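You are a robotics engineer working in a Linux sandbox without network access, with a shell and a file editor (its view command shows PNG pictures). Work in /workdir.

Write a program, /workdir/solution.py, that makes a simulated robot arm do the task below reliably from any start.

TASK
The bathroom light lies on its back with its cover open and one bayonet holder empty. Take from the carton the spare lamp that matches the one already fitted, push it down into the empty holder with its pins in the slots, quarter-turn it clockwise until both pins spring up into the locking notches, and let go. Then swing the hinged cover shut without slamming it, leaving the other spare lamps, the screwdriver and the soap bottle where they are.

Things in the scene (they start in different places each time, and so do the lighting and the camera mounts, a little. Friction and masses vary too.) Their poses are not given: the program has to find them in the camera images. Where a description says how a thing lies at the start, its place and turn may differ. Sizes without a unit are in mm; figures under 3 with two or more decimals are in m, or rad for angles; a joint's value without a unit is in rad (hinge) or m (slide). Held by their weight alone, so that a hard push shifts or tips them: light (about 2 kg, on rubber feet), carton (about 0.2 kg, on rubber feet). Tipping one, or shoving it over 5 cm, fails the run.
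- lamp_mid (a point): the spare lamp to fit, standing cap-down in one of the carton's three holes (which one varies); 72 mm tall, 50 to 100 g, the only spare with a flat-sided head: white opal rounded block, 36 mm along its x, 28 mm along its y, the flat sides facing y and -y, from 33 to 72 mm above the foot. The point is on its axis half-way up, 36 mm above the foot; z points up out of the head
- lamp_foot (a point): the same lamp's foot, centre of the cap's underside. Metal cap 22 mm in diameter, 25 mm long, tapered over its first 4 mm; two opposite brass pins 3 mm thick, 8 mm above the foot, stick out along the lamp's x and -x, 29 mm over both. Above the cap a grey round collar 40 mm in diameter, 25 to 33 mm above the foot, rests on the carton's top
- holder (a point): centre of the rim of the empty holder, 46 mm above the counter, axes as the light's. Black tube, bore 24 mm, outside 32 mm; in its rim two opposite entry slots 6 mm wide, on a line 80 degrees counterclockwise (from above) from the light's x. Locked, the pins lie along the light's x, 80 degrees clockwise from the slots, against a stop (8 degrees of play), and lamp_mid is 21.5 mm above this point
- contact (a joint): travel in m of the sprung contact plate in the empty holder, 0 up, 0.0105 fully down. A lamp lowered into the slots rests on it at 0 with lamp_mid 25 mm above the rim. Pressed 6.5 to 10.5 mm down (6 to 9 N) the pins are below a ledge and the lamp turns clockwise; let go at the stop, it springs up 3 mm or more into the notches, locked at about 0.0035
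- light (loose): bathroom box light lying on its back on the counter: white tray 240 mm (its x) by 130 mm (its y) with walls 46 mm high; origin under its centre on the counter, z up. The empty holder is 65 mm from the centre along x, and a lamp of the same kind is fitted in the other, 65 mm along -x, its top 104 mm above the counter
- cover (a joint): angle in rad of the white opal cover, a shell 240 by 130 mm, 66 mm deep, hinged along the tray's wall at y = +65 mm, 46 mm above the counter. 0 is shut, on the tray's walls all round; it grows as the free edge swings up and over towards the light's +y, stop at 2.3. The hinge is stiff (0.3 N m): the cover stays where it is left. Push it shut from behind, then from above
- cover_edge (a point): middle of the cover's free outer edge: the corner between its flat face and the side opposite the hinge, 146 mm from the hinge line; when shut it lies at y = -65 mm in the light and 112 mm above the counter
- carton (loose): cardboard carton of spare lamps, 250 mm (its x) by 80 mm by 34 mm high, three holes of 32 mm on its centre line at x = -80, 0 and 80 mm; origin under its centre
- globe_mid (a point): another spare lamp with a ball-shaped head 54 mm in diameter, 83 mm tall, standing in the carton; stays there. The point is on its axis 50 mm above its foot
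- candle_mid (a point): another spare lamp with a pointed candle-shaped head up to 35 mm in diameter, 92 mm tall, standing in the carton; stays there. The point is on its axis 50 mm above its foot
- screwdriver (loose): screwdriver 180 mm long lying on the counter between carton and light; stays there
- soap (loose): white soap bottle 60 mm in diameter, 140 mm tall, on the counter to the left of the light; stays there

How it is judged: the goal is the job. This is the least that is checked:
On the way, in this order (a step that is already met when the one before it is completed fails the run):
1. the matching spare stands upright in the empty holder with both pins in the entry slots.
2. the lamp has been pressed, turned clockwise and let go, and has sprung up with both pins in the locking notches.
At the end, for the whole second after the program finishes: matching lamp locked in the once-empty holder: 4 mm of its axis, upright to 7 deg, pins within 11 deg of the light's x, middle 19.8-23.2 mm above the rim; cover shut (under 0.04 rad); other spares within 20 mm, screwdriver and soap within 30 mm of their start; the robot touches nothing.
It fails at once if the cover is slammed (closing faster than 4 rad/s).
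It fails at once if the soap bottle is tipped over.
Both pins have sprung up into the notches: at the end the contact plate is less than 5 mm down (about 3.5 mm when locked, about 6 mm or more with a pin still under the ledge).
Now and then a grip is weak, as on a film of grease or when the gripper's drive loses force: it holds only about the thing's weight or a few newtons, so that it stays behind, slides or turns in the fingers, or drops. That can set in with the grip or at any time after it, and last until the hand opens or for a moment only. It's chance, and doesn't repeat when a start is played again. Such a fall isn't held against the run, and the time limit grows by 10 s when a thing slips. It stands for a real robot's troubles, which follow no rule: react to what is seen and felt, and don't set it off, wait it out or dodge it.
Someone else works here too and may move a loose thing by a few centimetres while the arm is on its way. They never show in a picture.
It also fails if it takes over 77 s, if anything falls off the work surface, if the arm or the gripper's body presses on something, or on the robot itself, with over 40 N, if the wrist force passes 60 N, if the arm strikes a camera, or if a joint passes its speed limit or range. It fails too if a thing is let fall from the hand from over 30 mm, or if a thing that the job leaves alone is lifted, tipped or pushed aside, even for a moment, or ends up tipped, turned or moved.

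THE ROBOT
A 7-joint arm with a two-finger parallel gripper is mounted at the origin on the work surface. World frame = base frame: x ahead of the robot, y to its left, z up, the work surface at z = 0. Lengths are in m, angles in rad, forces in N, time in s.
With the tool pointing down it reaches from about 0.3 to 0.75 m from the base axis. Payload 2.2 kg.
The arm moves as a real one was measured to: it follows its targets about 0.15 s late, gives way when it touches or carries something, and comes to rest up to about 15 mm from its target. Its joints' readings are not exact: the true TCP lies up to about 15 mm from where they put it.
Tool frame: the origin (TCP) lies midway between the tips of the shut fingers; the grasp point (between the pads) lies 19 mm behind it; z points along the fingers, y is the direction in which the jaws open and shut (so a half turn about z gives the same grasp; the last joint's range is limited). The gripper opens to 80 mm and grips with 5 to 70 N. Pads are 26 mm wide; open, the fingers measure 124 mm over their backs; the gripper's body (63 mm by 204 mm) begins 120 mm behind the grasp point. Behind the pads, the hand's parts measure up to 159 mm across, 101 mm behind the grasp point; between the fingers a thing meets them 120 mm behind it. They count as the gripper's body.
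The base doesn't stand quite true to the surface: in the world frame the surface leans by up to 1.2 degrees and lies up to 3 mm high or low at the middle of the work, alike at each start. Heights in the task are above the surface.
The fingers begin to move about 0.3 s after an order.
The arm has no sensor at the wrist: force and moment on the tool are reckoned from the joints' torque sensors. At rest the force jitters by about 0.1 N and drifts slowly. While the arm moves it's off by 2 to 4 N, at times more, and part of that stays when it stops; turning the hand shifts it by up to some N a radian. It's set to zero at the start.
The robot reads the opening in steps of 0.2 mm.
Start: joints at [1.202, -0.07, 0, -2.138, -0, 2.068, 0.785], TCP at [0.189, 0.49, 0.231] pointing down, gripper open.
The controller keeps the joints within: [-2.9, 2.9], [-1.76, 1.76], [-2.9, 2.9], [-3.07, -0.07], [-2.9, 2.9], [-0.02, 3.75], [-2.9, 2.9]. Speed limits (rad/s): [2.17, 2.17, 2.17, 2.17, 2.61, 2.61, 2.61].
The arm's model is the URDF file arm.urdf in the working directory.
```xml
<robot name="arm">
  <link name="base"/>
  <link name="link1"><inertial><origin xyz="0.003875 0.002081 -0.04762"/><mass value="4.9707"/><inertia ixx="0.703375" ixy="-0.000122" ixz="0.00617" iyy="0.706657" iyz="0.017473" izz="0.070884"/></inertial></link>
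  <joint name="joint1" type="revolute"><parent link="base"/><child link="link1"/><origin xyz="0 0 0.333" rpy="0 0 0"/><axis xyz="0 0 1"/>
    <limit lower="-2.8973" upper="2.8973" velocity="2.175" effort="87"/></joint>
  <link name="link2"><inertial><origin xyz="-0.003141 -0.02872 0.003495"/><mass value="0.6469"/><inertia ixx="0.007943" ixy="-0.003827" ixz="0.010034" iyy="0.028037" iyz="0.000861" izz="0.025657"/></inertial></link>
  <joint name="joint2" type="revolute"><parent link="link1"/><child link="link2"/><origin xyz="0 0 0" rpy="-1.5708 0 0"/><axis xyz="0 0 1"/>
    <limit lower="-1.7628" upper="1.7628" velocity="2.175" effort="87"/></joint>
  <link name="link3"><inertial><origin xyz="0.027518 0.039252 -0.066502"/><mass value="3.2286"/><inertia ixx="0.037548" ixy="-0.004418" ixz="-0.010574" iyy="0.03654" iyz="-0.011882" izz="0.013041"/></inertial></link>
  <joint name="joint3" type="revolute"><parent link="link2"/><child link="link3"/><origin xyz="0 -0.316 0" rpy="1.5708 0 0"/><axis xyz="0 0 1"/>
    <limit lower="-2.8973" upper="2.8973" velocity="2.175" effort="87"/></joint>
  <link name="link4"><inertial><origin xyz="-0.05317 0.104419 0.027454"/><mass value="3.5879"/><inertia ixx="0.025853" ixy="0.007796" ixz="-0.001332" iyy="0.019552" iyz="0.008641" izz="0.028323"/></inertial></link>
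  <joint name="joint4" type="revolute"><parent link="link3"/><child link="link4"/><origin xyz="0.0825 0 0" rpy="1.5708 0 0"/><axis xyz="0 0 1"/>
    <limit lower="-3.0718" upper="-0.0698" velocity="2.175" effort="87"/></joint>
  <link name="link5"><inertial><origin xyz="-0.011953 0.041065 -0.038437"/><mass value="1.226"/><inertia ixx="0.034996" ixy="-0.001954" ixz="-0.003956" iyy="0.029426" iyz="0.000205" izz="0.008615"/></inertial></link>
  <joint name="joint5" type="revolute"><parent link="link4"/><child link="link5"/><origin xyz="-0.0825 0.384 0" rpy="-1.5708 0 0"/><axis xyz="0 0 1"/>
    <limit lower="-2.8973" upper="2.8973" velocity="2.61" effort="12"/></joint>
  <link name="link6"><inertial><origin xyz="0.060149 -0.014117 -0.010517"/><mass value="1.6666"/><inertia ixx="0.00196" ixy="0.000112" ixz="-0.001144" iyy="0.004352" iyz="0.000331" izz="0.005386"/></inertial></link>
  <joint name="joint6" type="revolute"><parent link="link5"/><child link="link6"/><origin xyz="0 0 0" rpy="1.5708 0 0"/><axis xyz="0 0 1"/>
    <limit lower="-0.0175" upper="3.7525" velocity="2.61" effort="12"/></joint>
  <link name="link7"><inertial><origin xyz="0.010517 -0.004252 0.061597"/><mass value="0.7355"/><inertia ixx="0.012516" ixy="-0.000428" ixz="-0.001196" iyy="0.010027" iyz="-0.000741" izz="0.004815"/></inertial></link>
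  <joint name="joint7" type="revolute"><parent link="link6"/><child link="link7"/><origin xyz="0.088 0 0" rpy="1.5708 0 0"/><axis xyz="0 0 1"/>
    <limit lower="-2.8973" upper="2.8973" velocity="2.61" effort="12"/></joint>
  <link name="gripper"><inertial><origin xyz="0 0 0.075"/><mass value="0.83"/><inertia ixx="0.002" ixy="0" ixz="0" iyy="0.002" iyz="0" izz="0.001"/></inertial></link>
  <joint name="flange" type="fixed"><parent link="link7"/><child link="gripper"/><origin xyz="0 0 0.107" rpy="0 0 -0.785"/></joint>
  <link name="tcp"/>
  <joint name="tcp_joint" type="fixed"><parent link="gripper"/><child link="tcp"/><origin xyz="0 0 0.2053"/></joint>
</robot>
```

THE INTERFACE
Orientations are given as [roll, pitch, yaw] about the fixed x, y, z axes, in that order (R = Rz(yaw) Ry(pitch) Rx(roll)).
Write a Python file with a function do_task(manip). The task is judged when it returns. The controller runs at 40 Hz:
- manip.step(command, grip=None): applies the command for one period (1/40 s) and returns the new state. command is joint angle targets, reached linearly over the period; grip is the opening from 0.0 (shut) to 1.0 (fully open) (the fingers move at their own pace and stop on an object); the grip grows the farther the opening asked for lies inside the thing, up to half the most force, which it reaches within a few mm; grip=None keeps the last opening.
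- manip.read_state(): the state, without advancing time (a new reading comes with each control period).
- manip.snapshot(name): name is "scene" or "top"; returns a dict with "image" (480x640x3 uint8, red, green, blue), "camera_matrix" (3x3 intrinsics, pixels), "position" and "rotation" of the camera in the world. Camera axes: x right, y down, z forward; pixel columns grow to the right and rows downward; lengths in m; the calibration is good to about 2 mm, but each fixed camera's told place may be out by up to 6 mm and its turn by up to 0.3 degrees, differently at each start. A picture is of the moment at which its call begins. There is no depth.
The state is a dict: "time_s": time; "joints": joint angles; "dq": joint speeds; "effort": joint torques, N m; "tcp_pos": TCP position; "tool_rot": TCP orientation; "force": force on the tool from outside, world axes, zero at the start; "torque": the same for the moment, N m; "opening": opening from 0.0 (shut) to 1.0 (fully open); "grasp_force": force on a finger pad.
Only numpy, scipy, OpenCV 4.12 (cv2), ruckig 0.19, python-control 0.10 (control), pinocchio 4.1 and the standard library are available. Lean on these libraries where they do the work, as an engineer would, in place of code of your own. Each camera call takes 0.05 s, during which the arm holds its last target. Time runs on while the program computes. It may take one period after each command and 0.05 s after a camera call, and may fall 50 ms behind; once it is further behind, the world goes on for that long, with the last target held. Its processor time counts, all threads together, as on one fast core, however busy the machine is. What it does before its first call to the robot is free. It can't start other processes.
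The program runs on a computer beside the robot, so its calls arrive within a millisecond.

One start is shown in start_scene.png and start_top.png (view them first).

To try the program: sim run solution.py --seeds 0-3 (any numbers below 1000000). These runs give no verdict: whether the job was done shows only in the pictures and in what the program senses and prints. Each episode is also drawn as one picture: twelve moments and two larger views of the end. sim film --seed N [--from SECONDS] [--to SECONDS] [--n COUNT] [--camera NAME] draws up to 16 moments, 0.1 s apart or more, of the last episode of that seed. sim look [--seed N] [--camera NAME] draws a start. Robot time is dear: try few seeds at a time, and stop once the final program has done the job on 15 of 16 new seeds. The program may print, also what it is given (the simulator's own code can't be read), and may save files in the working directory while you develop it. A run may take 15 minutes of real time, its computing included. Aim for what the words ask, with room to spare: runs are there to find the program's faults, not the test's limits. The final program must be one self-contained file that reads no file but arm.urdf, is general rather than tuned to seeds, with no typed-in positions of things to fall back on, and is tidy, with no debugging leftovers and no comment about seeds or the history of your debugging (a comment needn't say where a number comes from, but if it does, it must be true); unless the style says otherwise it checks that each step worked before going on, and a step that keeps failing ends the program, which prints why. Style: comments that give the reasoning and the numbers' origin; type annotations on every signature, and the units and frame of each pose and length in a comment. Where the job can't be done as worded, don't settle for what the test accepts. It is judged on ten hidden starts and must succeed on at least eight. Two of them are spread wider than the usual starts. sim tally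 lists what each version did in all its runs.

View /workdir/start_scene.png

View /workdir/start_top.png

```bash
cd /workdir; ls -la; sim --help; sim run --help; sim look --help; sim film --help; nproc; python3 -V; python3 -c "import cv2, scipy, pinocchio, ruckig; print('ok')"; pip list 2>/dev/null
```

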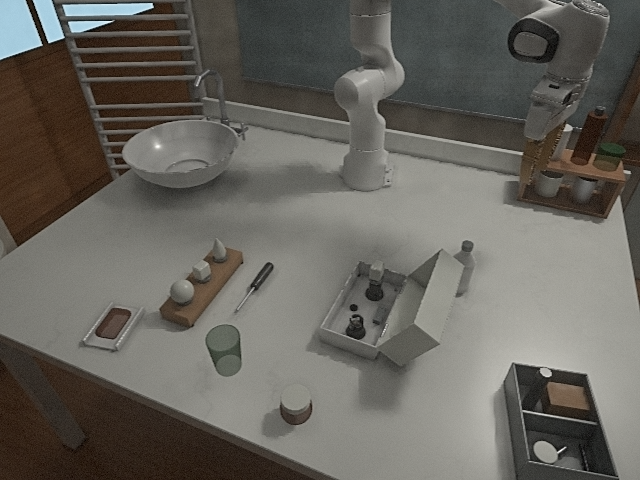

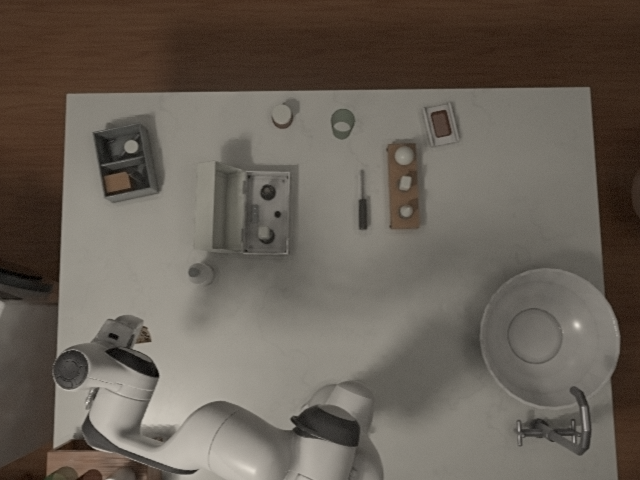

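```text
total 820
drwxr-xr-x  3 agent agent   4096 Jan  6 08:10 .
drwxr-xr-x 23 root  root    4096 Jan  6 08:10 ..
-rw-r--r--  1 agent agent   3568 Jan  1  1970 arm.urdf
drwxr-xr-x  2 agent agent   4096 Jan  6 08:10 pics
-rw-r--r--  1 agent agent 449545 Jan  1  1970 start_scene.png
-rw-r--r--  1 agent agent 370869 Jan  1  1970 start_top.png
usage: sim [-h] {run,look,film,tally} ...

positional arguments:
  {run,look,film,tally}

options:
  -h, --help            show this help message and exit
usage: sim run [-h] [--seeds SEEDS] [--film] program

positional arguments:
  program

options:
  -h, --help     show this help message and exit
  --seeds SEEDS
  --film
usage: sim look [-h] [--seed SEED] [--camera CAMERA]

options:
  -h, --help       show this help message and exit
  --seed SEED
  --camera CAMERA
usage: sim film [-h] [--seed SEED] [--from START] [--to STOP] [--n N]
                [--camera CAMERA]

options:
  -h, --help       show this help message and exit
  --seed SEED
  --from START
  --to STOP
  --n N
  --camera CAMERA
4
Python 3.13.15
ok
```

```bash
cd /workdir; cat arm.urdf | head -5; ls pics; sim look --seed 1; sim look --seed 2 --camera top; ls -la pics; sim tally
```

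```text
<robot name="arm">
  <link name="base"/>
  <link name="link1"><inertial><origin xyz="0.003875 0.002081 -0.04762"/><mass value="4.9707"/><inertia ixx="0.703375" ixy="-0.000122" ixz="0.00617" iyy="0.706657" iyz="0.017473" izz="0.070884"/></inertial></link>
  <joint name="joint1" type="revolute"><parent link="base"/><child link="link1"/><origin xyz="0 0 0.333" rpy="0 0 0"/><axis xyz="0 0 1"/>
    <limit lower="-2.8973" upper="2.8973" velocity="2.175" effort="87"/></joint>
picture: /workdir/pics/look_1.png
picture: /workdir/pics/look_2.png
total 804
drwxr-xr-x 2 agent agent   4096 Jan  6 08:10 .
drwxr-xr-x 3 agent agent   4096 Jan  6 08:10 ..
-rw-r--r-- 1 agent agent 437440 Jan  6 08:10 look_1.png
-rw-r--r-- 1 agent agent 373120 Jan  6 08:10 look_2.png
no runs yet
```

View /workdir/pics/look_1.png

View /workdir/pics/look_2.png

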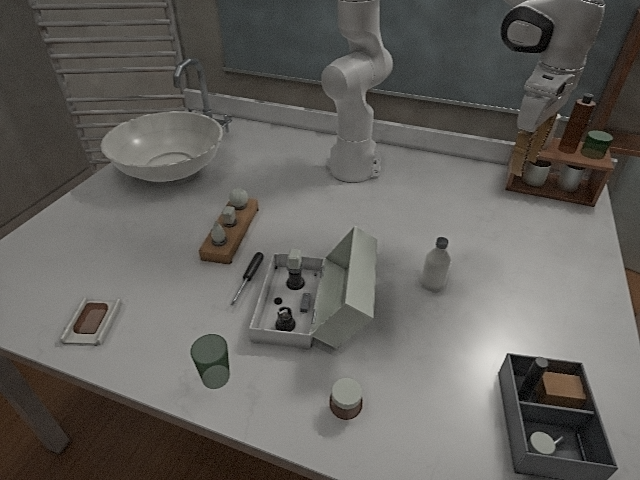

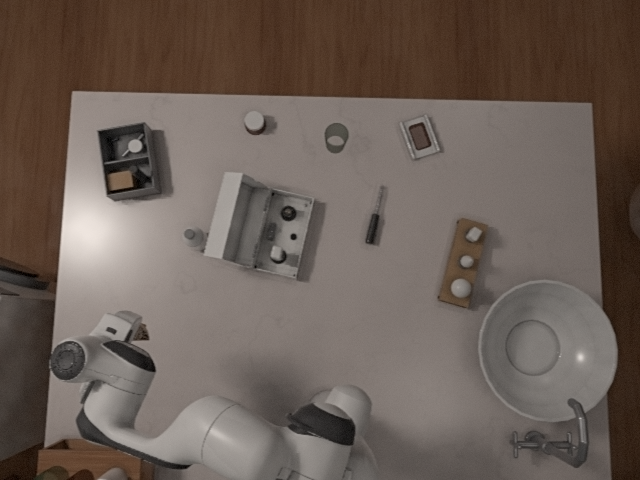

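```bash
cd /workdir; mkdir -p data dev; cat > dev/grab.py <<'E'
import numpy as np, pickle, time, os, glob
def do_task(manip):
    s=manip.read_state()
    out={'state':s,'scene':[],'top':[]}
    for i in range(4):
        for n in('scene','top'):
            out[n].append(manip.snapshot(n))
    tag='%.3f_%.3f'%tuple(out['top'][0]['position'][:2])
    print(tag, s)
    for n in ('scene','top'): print(n,{k:np.round(v,4).tolist() for k,v in out[n][0].items() if k!='image'})
    pickle.dump(out,open('/workdir/data/g_%s.pkl'%tag,'wb'))
E
time sim run dev/grab.py --seeds 0-1; ls data pics
```

```text
seed 0: ran (1.7 s)
  peaks (forces smoothed over 0.04 s; joint_speed as a share of its limit): {'wrist_N': 0.04, 'joint_speed': 0.0}
  printed:
    0.275_0.030 {'time_s': 0.0, 'joints': array([ 1.20199474e+00, -7.09198771e-02,  1.01477592e-05, -2.14008138e+00,
           -7.10422377e-08,  2.06797388e+00,  7.85010150e-01]), 'dq': array([-0.00207729, -0.00133617, -0.00163147, -0.0005284 ,  0.00110159,
            0.00351181,  0.00020534]), 'effort': array([  0.14625671, -28.01524817,   0.12275542,  22.90181987,
             0.56722576,   2.44598245,   0.09795842]), 'tcp_pos': array([0.18898836, 0.48900709, 0.23056424]), 'tool_rot': array([3.14159186e+00, 1.18761801e-03, 1.20199474e+00]), 'force': array([0., 0., 0.]), 'torque': array([-0.0016986 , -0.00109872, -0.00255496]), 'grasp_force': 0.0, 'opening': 1.0004347826086957}
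    scene {'camera_matrix': [[449.276, 0.0, 318.9672], [0.0, 449.276, 236.5886], [0.0, 0.0, 1.0]], 'position': [1.2504, 0.3667, 0.8481], 'rotation': [-2.2946, -0.0089, 1.9633]}
    top {'camera_matrix': [[550.0822, 0.0, 320.9986], [0.0, 550.0822, 243.4709], [0.0, 0.0, 1.0]], 'position': [0.2748, 0.0298, 1.5909], 'rotation': [-3.0029, 0.0038, -1.5781]}
seed 1: ran (1.7 s)
  peaks (forces smoothed over 0.04 s; joint_speed as a share of its limit): {'wrist_N': 0.04, 'joint_speed': 0.0}
  printed:
    0.257_0.040 {'time_s': 0.0, 'joints': array([ 1.20200119e+00, -7.09139595e-02,  1.14281871e-06, -2.14008780e+00,
            1.75299717e-06,  2.06799096e+00,  7.84997387e-01]), 'dq': array([-0.00175462, -0.00051669,  0.00257844,  0.00138052,  0.00137858,
            0.00183688,  0.00083752]), 'effort': array([  0.1500674 , -27.986893  ,   0.13638679,  22.93557353,
             0.59248419,   2.45687282,   0.09751446]), 'tcp_pos': array([0.18898987, 0.48900866, 0.23055965]), 'tool_rot': array([-3.14159119e+00,  1.18288362e-03,  1.20200411e+00]), 'force': array([0., 0., 0.]), 'torque': array([ 0.00252126, -0.00576853,  0.00170668]), 'grasp_force': 0.0, 'opening': 1.0004347826086957}
    scene {'camera_matrix': [[449.276, 0.0, 318.9672], [0.0, 449.276, 236.5886], [0.0, 0.0, 1.0]], 'position': [1.2535, 0.3455, 0.8096], 'rotation': [-2.2794, -0.0089, 1.9296]}
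    top {'camera_matrix': [[550.0822, 0.0, 320.9986], [0.0, 550.0822, 243.4709], [0.0, 0.0, 1.0]], 'position': [0.2571, 0.0403, 1.6118], 'rotation': [-2.9963, 0.0094, -1.5908]}
2 run
data:
g_0.257_0.040.pkl
g_0.275_0.030.pkl

pics:
look_1.png
look_2.png

real	0m3.242s
user	0m0.022s
sys	0m0.000s
```

```bash
cd /workdir; sed -i 's/print(tag, s)/print(tag)/; /for n in (.scene.,.top.): print/d' dev/grab.py; sim run dev/grab.py --seeds 2-23 | grep -E "seed|^    " | paste - - ; cat > dev/common.py <<'E'
import numpy as np, pickle, glob, cv2
from scipy.spatial.transform import Rotation as Rot
def load(f):
    d=pickle.load(open(f,'rb')); return d
E

```

```text
seed 2: ran (1.7 s)	    0.268_0.057
seed 3: ran (1.7 s)	    0.282_0.040
seed 4: ran (1.7 s)	    0.258_0.027
seed 5: ran (1.7 s)	    0.267_0.052
seed 6: ran (1.7 s)	    0.294_0.026
seed 7: ran (1.7 s)	    0.254_0.031
seed 8: ran (1.7 s)	    0.289_0.049
seed 9: ran (1.7 s)	    0.267_0.040
seed 10: ran (1.7 s)	    0.294_0.031
seed 11: ran (1.7 s)	    0.264_0.032
seed 12: ran (1.7 s)	    0.277_0.047
seed 13: ran (1.7 s)	    0.291_0.037
seed 14: ran (1.7 s)	    0.288_0.040
seed 15: ran (1.7 s)	    0.264_0.044
seed 16: ran (1.7 s)	    0.268_0.018
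seed 17: ran (1.7 s)	    0.295_0.052
seed 18: ran (1.7 s)	    0.278_0.023
seed 19: ran (1.7 s)	    0.291_0.033
seed 20: ran (1.7 s)	    0.289_0.057
seed 21: ran (1.7 s)	    0.289_0.056
seed 22: ran (1.7 s)	    0.262_0.028
seed 23: ran (1.7 s)	    0.280_0.044
```

```bash
cd /workdir/data; i=0; for t in 0.275_0.030 0.257_0.040 0.268_0.057 0.282_0.040 0.258_0.027 0.267_0.052 0.294_0.026 0.254_0.031 0.289_0.049 0.267_0.040 0.294_0.031 0.264_0.032 0.277_0.047 0.291_0.037 0.288_0.040 0.264_0.044 0.268_0.018 0.295_0.052 0.278_0.023 0.291_0.033 0.289_0.057 0.289_0.056 0.262_0.028 0.280_0.044; do mv g_$t.pkl s$i.pkl; i=$((i+1)); done; cd ..
cat > dev/mont.py <<'E'
from common import *
for cam,crop in (('top',(slice(80,340),slice(140,540))),('scene',(slice(160,420),slice(120,520)))):
  for k in range(2):
    ims=[]
    for s in range(12*k,12*k+12):
        d=load(f'../data/s{s}.pkl'); im=np.mean([x['image'] for x in d[cam]],0).astype(np.uint8)[crop].copy()
        cv2.putText(im,str(s),(5,20),0,.7,(255,255,0),2); ims.append(im)
    m=np.vstack([np.hstack(ims[i*4:i*4+4]) for i in range(3)])
    cv2.imwrite(f'../pics/m_{cam}{k}.png',m[...,::-1])
d=load('../data/s0.pkl'); print(np.std([x['image'].astype(float) for x in d['top']],0,ddof=1).mean())
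print([x['position'] for x in d['top']])
E
cd dev; python3 mont.py
```

View /workdir/pics/m_top0.png

View /workdir/pics/m_top1.png

View /workdir/pics/m_scene0.png

```text
1.6600124229865292
[array([0.27477531, 0.02981324, 1.59088221]), array([0.27477531, 0.02981324, 1.59088221]), array([0.27477531, 0.02981324, 1.59088221]), array([0.27477531, 0.02981324, 1.59088221])]
```

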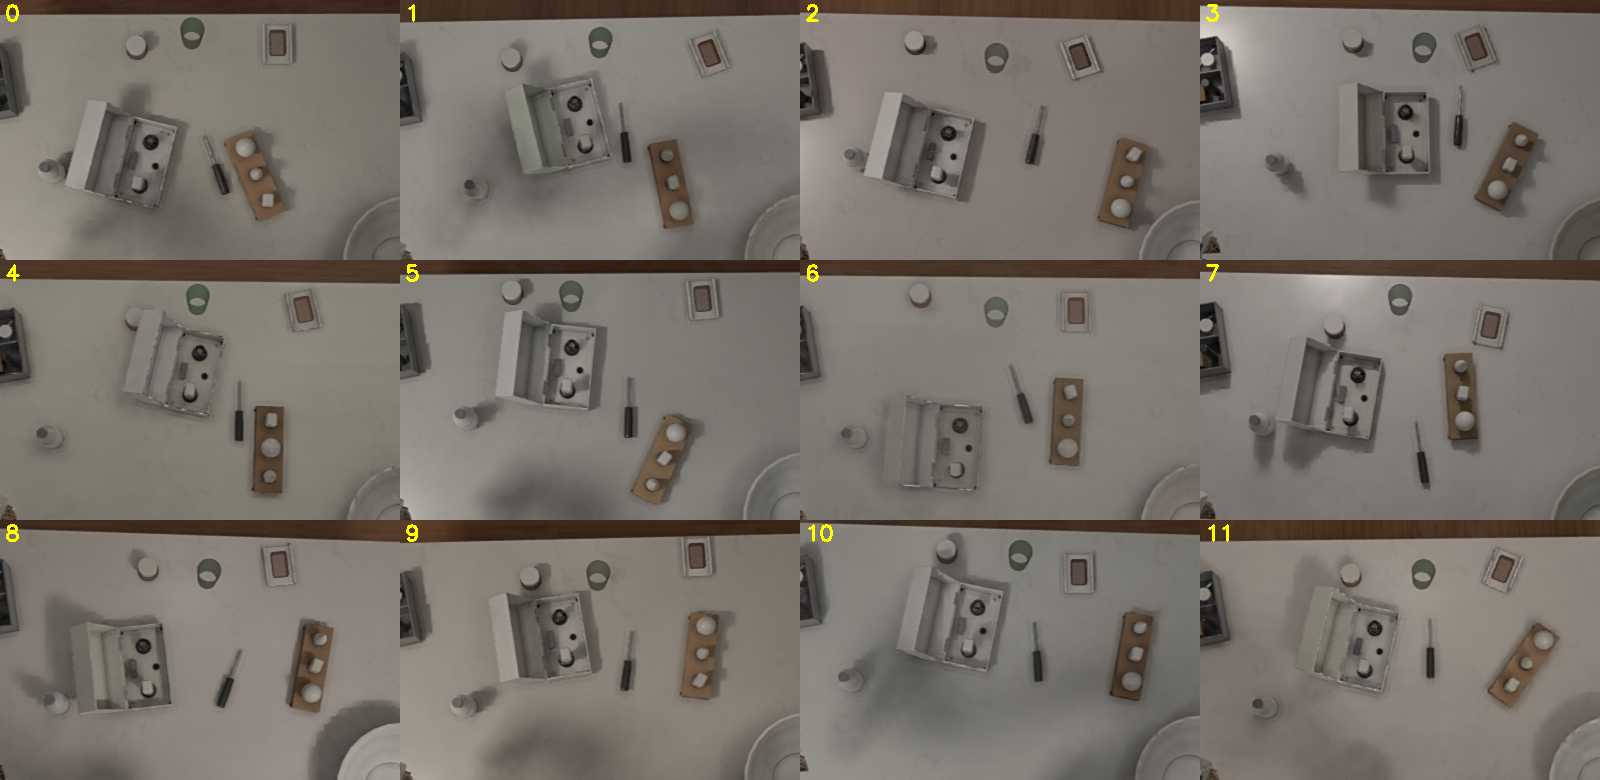

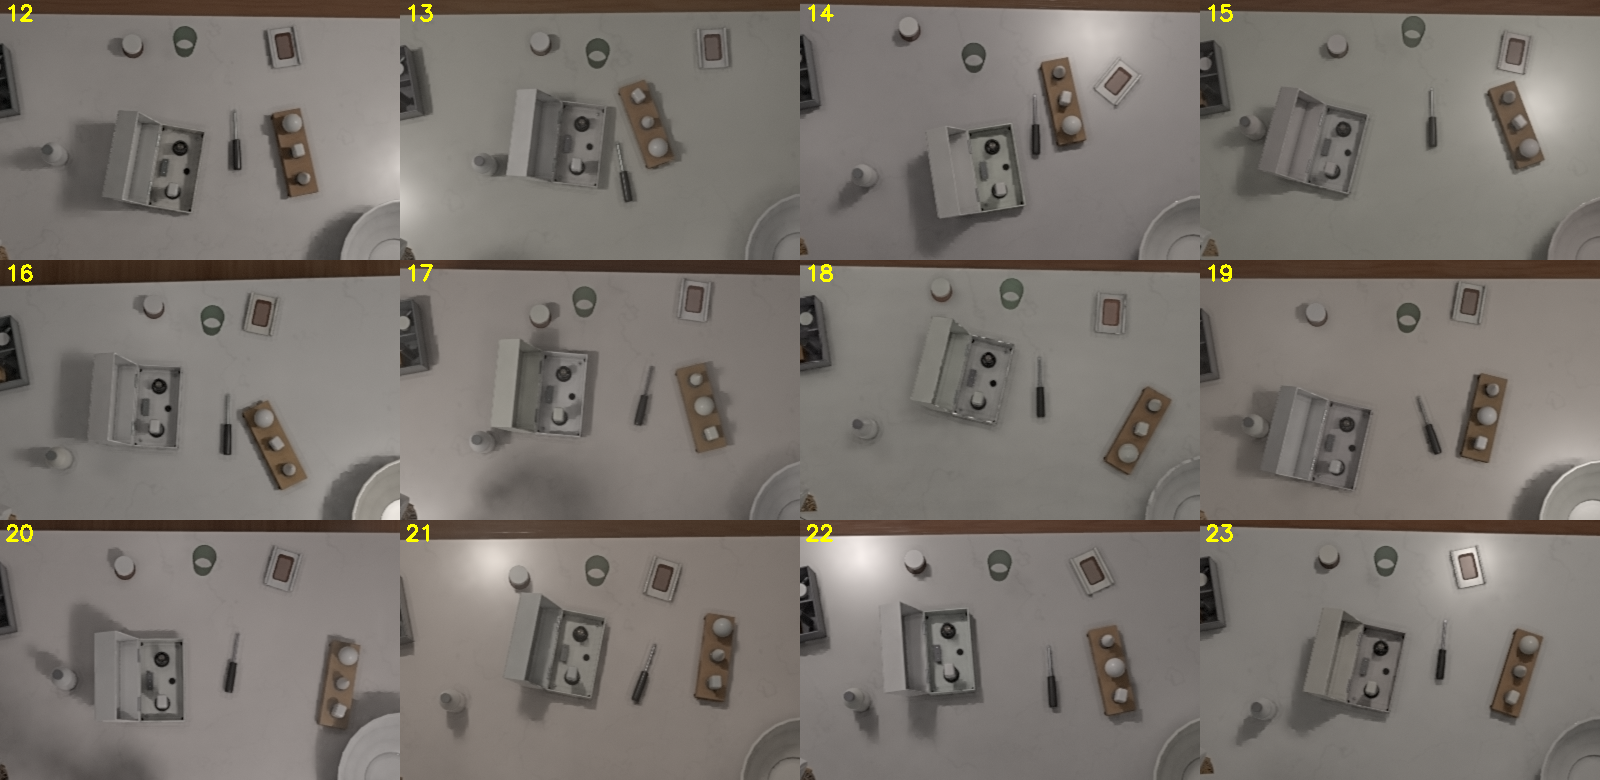

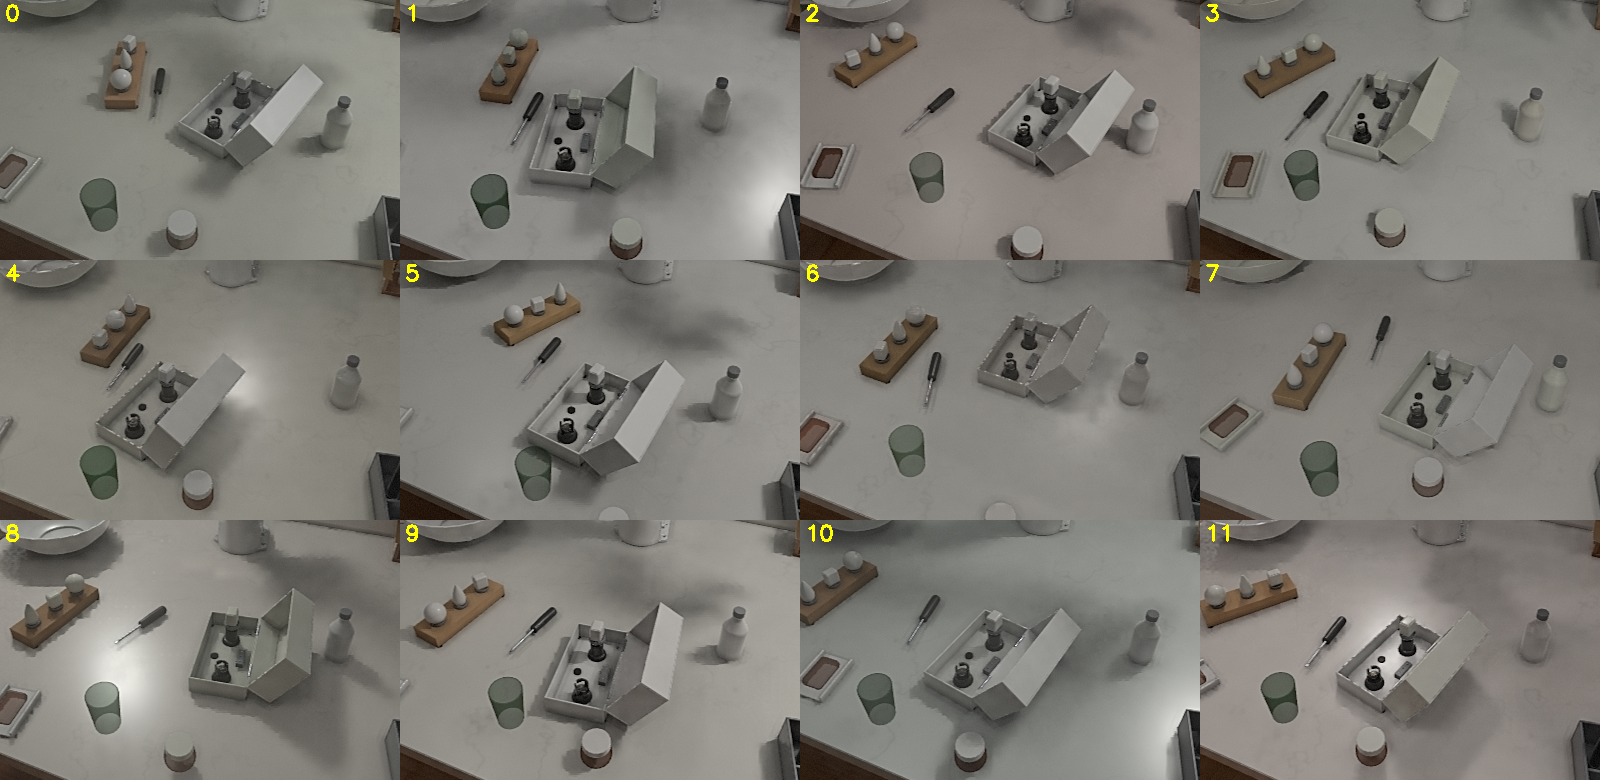

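```bash
cd /workdir/dev; cat > zoom.py <<'E'
from common import *
def z(s,cam,c,h=60,k=7):
    d=load(f'../data/s{s}.pkl'); im=np.mean([x['image'] for x in d[cam]],0)
    im=np.clip(im*1.5,0,255).astype(np.uint8)[c[1]-h:c[1]+h,c[0]-h:c[0]+h]
    return cv2.resize(im,None,fx=k,fy=k,interpolation=cv2.INTER_CUBIC)
m=np.vstack([np.hstack([z(3,'top',(325,210)),z(3,'top',(450,245))]),np.hstack([z(3,'scene',(305,270)),z(3,'scene',(210,225))])])
cv2.imwrite('../pics/z.png',m[...,::-1])
E
python3 zoom.py
```

View /workdir/pics/z.png

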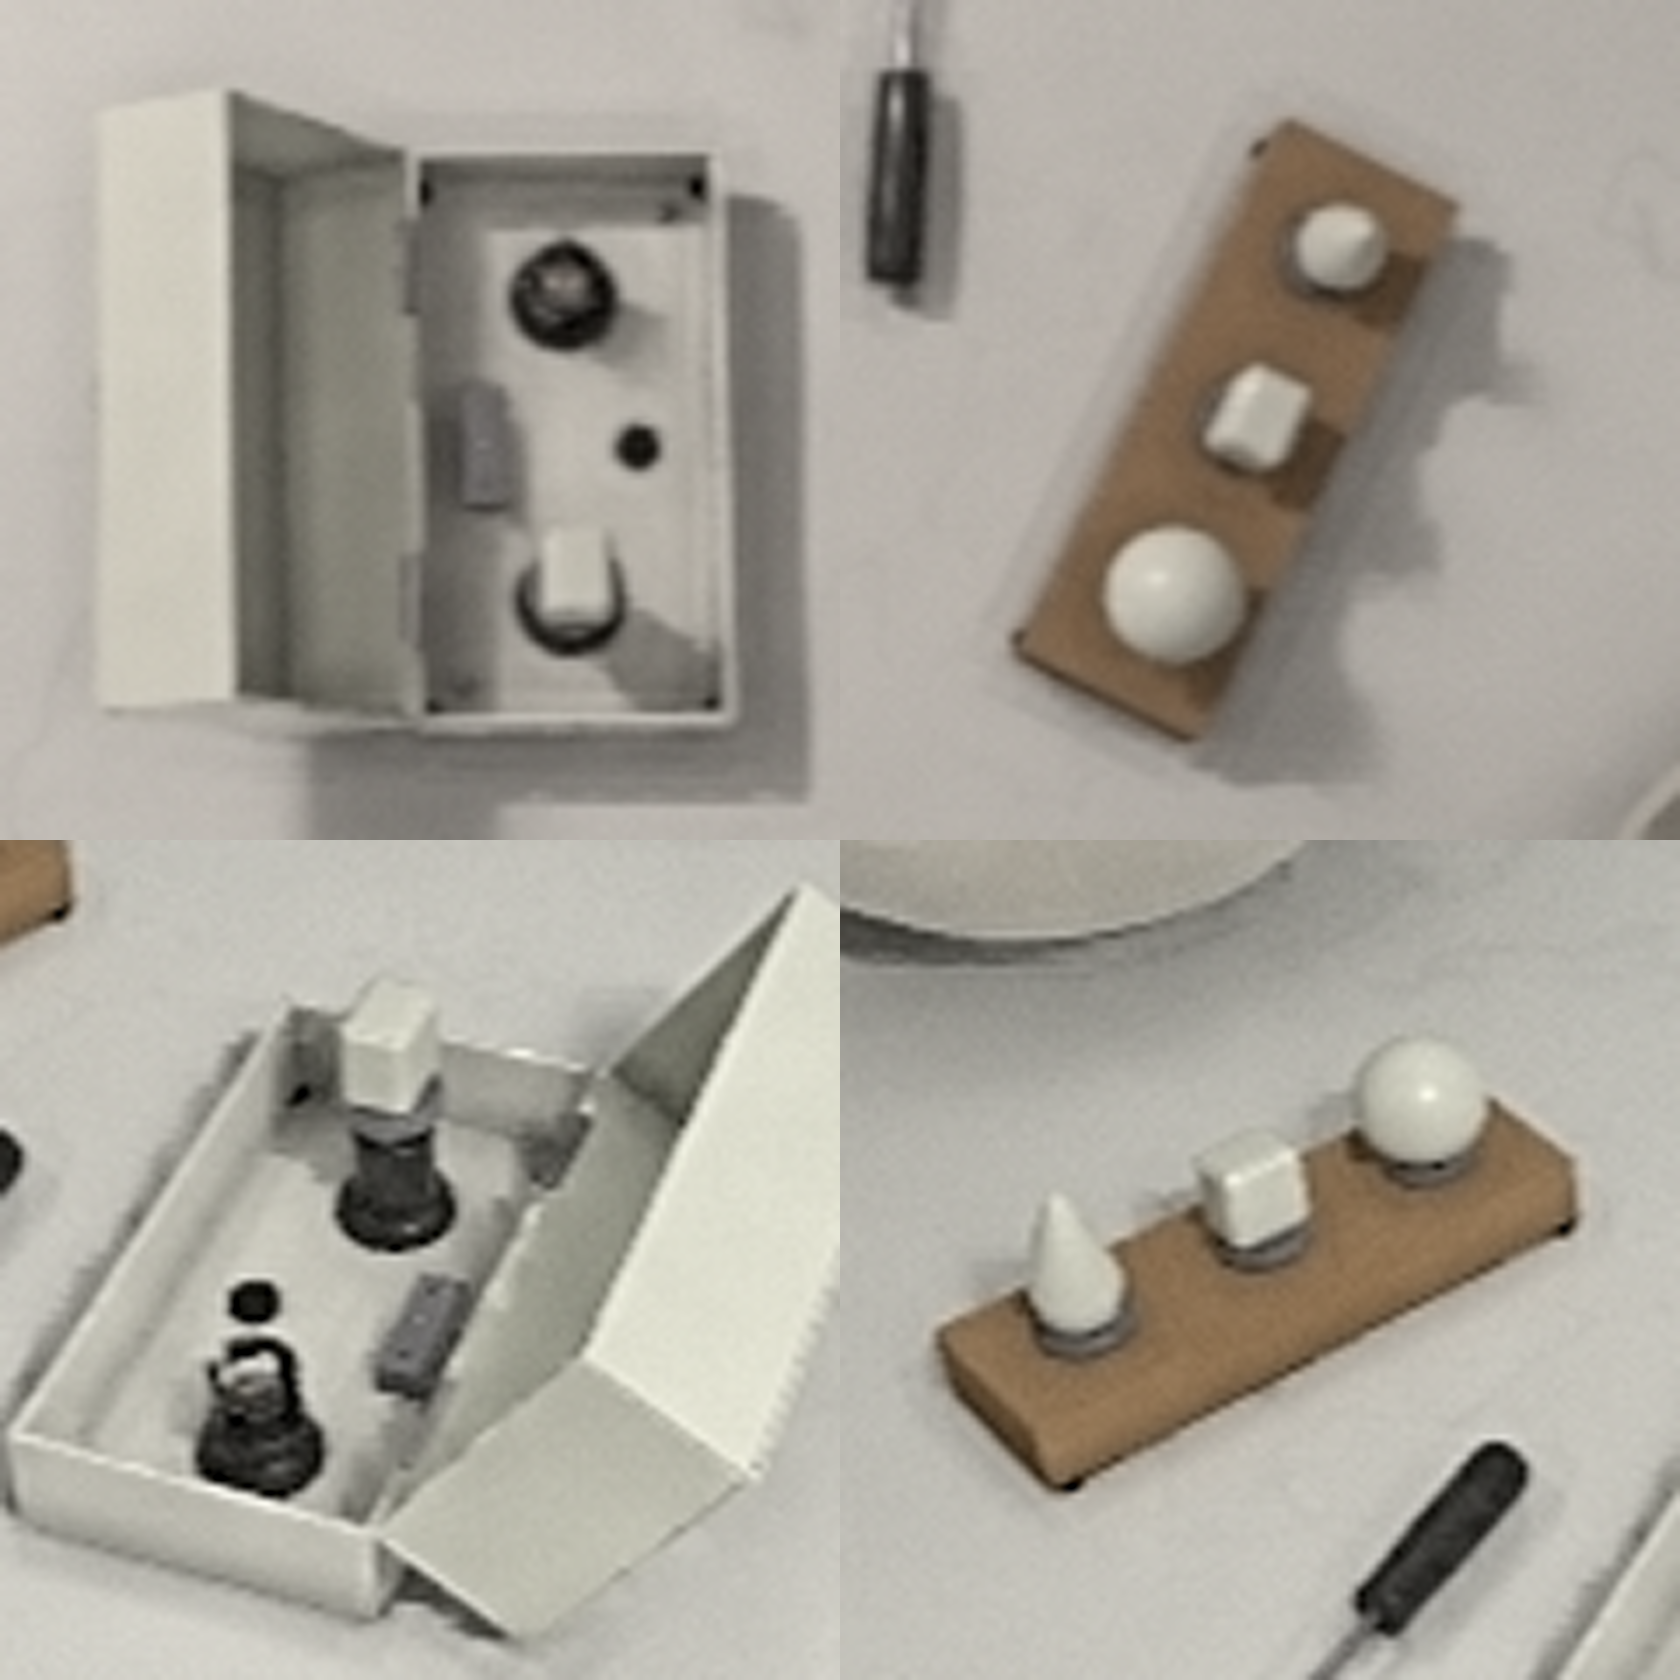

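```bash
cd /workdir; cat > dev/ident.py <<'E'
import numpy as np, pickle, pinocchio as pin
from scipy.spatial.transform import Rotation as Rot, Slerp
M=pin.buildModelFromUrdf('arm.urdf'); D=M.createData(); F=M.getFrameId('tcp')
def fk(q):
    pin.framesForwardKinematics(M,D,q); T=D.oMf[F]; return T.translation.copy(),T.rotation.copy()
def jac(q): return pin.computeFrameJacobian(M,D,q,F,pin.LOCAL_WORLD_ALIGNED)
def ik(p,R,q):
    q=q.copy()
    for i in range(30):
        p0,R0=fk(q); e=np.r_[p-p0,pin.log3(R@R0.T)]
        J=jac(q); Ji=J.T@np.linalg.inv(J@J.T+1e-6*np.eye(6))
        n=np.zeros(7); n[2]=-q[2]*.5
        q+=Ji@e+(n-Ji@J@n)*(i<2)
        if i>1 and np.abs(e).max()<1e-6: break
    return q
def down(yaw,pitch=0): return Rot.from_euler('z',yaw).as_matrix()@Rot.from_euler('y',-pitch).as_matrix()@np.diag([1,-1,-1.])
def do_task(m):
    log=[];shots=[];marks=[]
    s=m.read_state(); st={'q':s['joints'].copy()}
    def step(q,g=None):
        s=m.step(q,g); st['q']=q; log.append((q.copy(),s)); return s
    def go(p,R,T,hold=.8,g=None):
        p0,R0=fk(st['q']); w=pin.log3(R@R0.T); n=int(T*40); marks.append(len(log))
        for i in range(1,n+1):
            u=i/n; u=u**3*(10-15*u+6*u*u)
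            step(ik(p0+u*(np.array(p)-p0),pin.exp3(u*w)@R0,st['q']),g)
        for i in range(int(hold*40)): step(st['q'],g)
    def shot(): shots.append((m.read_state(),m.snapshot('scene'),m.snapshot('top')))
    shot()
    go([.35,.35,.3],down(.6),1.2,.5);shot()
    go([.42,0,.3],down(0),1.5);shot()
    go([.55,-.2,.2],down(0),1.5);shot()
    go([.55,-.2,.2],down(0),.1,1,0.35);shot()
    go([.55,-.2,.2],down(0),.1,1,0.0);shot()
    go([.6,.05,.26],down(1.4),1.8,g=1.);shot()
    go([.6,.05,.26],down(0),1.5);shot()
    # slow ramps
    for d in np.eye(3):
        go(np.array([.6,.05,.26])+d*.02,down(0),1.5,.3); go([.6,.05,.26],down(0),1.5,.3)
    # close-ups
    for yaw,pit,g in((.3,0,1),(.3,0,0),(1.87,0,0),(1.87,0,1),(.3,.8,1)):
        go([.72,.2,.42],down(yaw,pit),1.8,.6,g);shot()
    go([.55,0,.25],down(0,.7),1.8);shot()
    go([.33,0,.1],down(0),2.2,g=0.);shot()
    marks.append(len(log))
    p=np.array([.33,0,.1]); f0=m.read_state()['force'][2]
    for i in range(300):
        p[2]-=.0006; s=step(ik(p,down(0),st['q']))
        if s['force'][2]-f0>18: break
    for i in range(20): step(st['q'])
    shot()
    for d in ([.02,0,0],[0,.02,0]):
        go(p+d,down(0),1.2,.3); go(p,down(0),1.2,.3)
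    go([.33,0,.1],down(0),2.)
    pickle.dump((log,shots,marks),open('/workdir/data/ident.pkl','wb'))
E
sim run dev/ident.py --seeds 3; python3 -c "import matplotlib; print(matplotlib.__version__)"
```

```text
seed 3: stopped at 26.40 s: joint 2 passed its speed limit (26.4 s)
  peaks (forces smoothed over 0.04 s; joint_speed as a share of its limit): {'wrist_N': 41.03, 'joint_speed': 1.11}; upsets: ['light was moved 25 mm at 5.0 s']
seed 3 drawn, picture: /workdir/pics/film_25_3.png
1 run
3.11.2
```

View /workdir/pics/film_25_3.png

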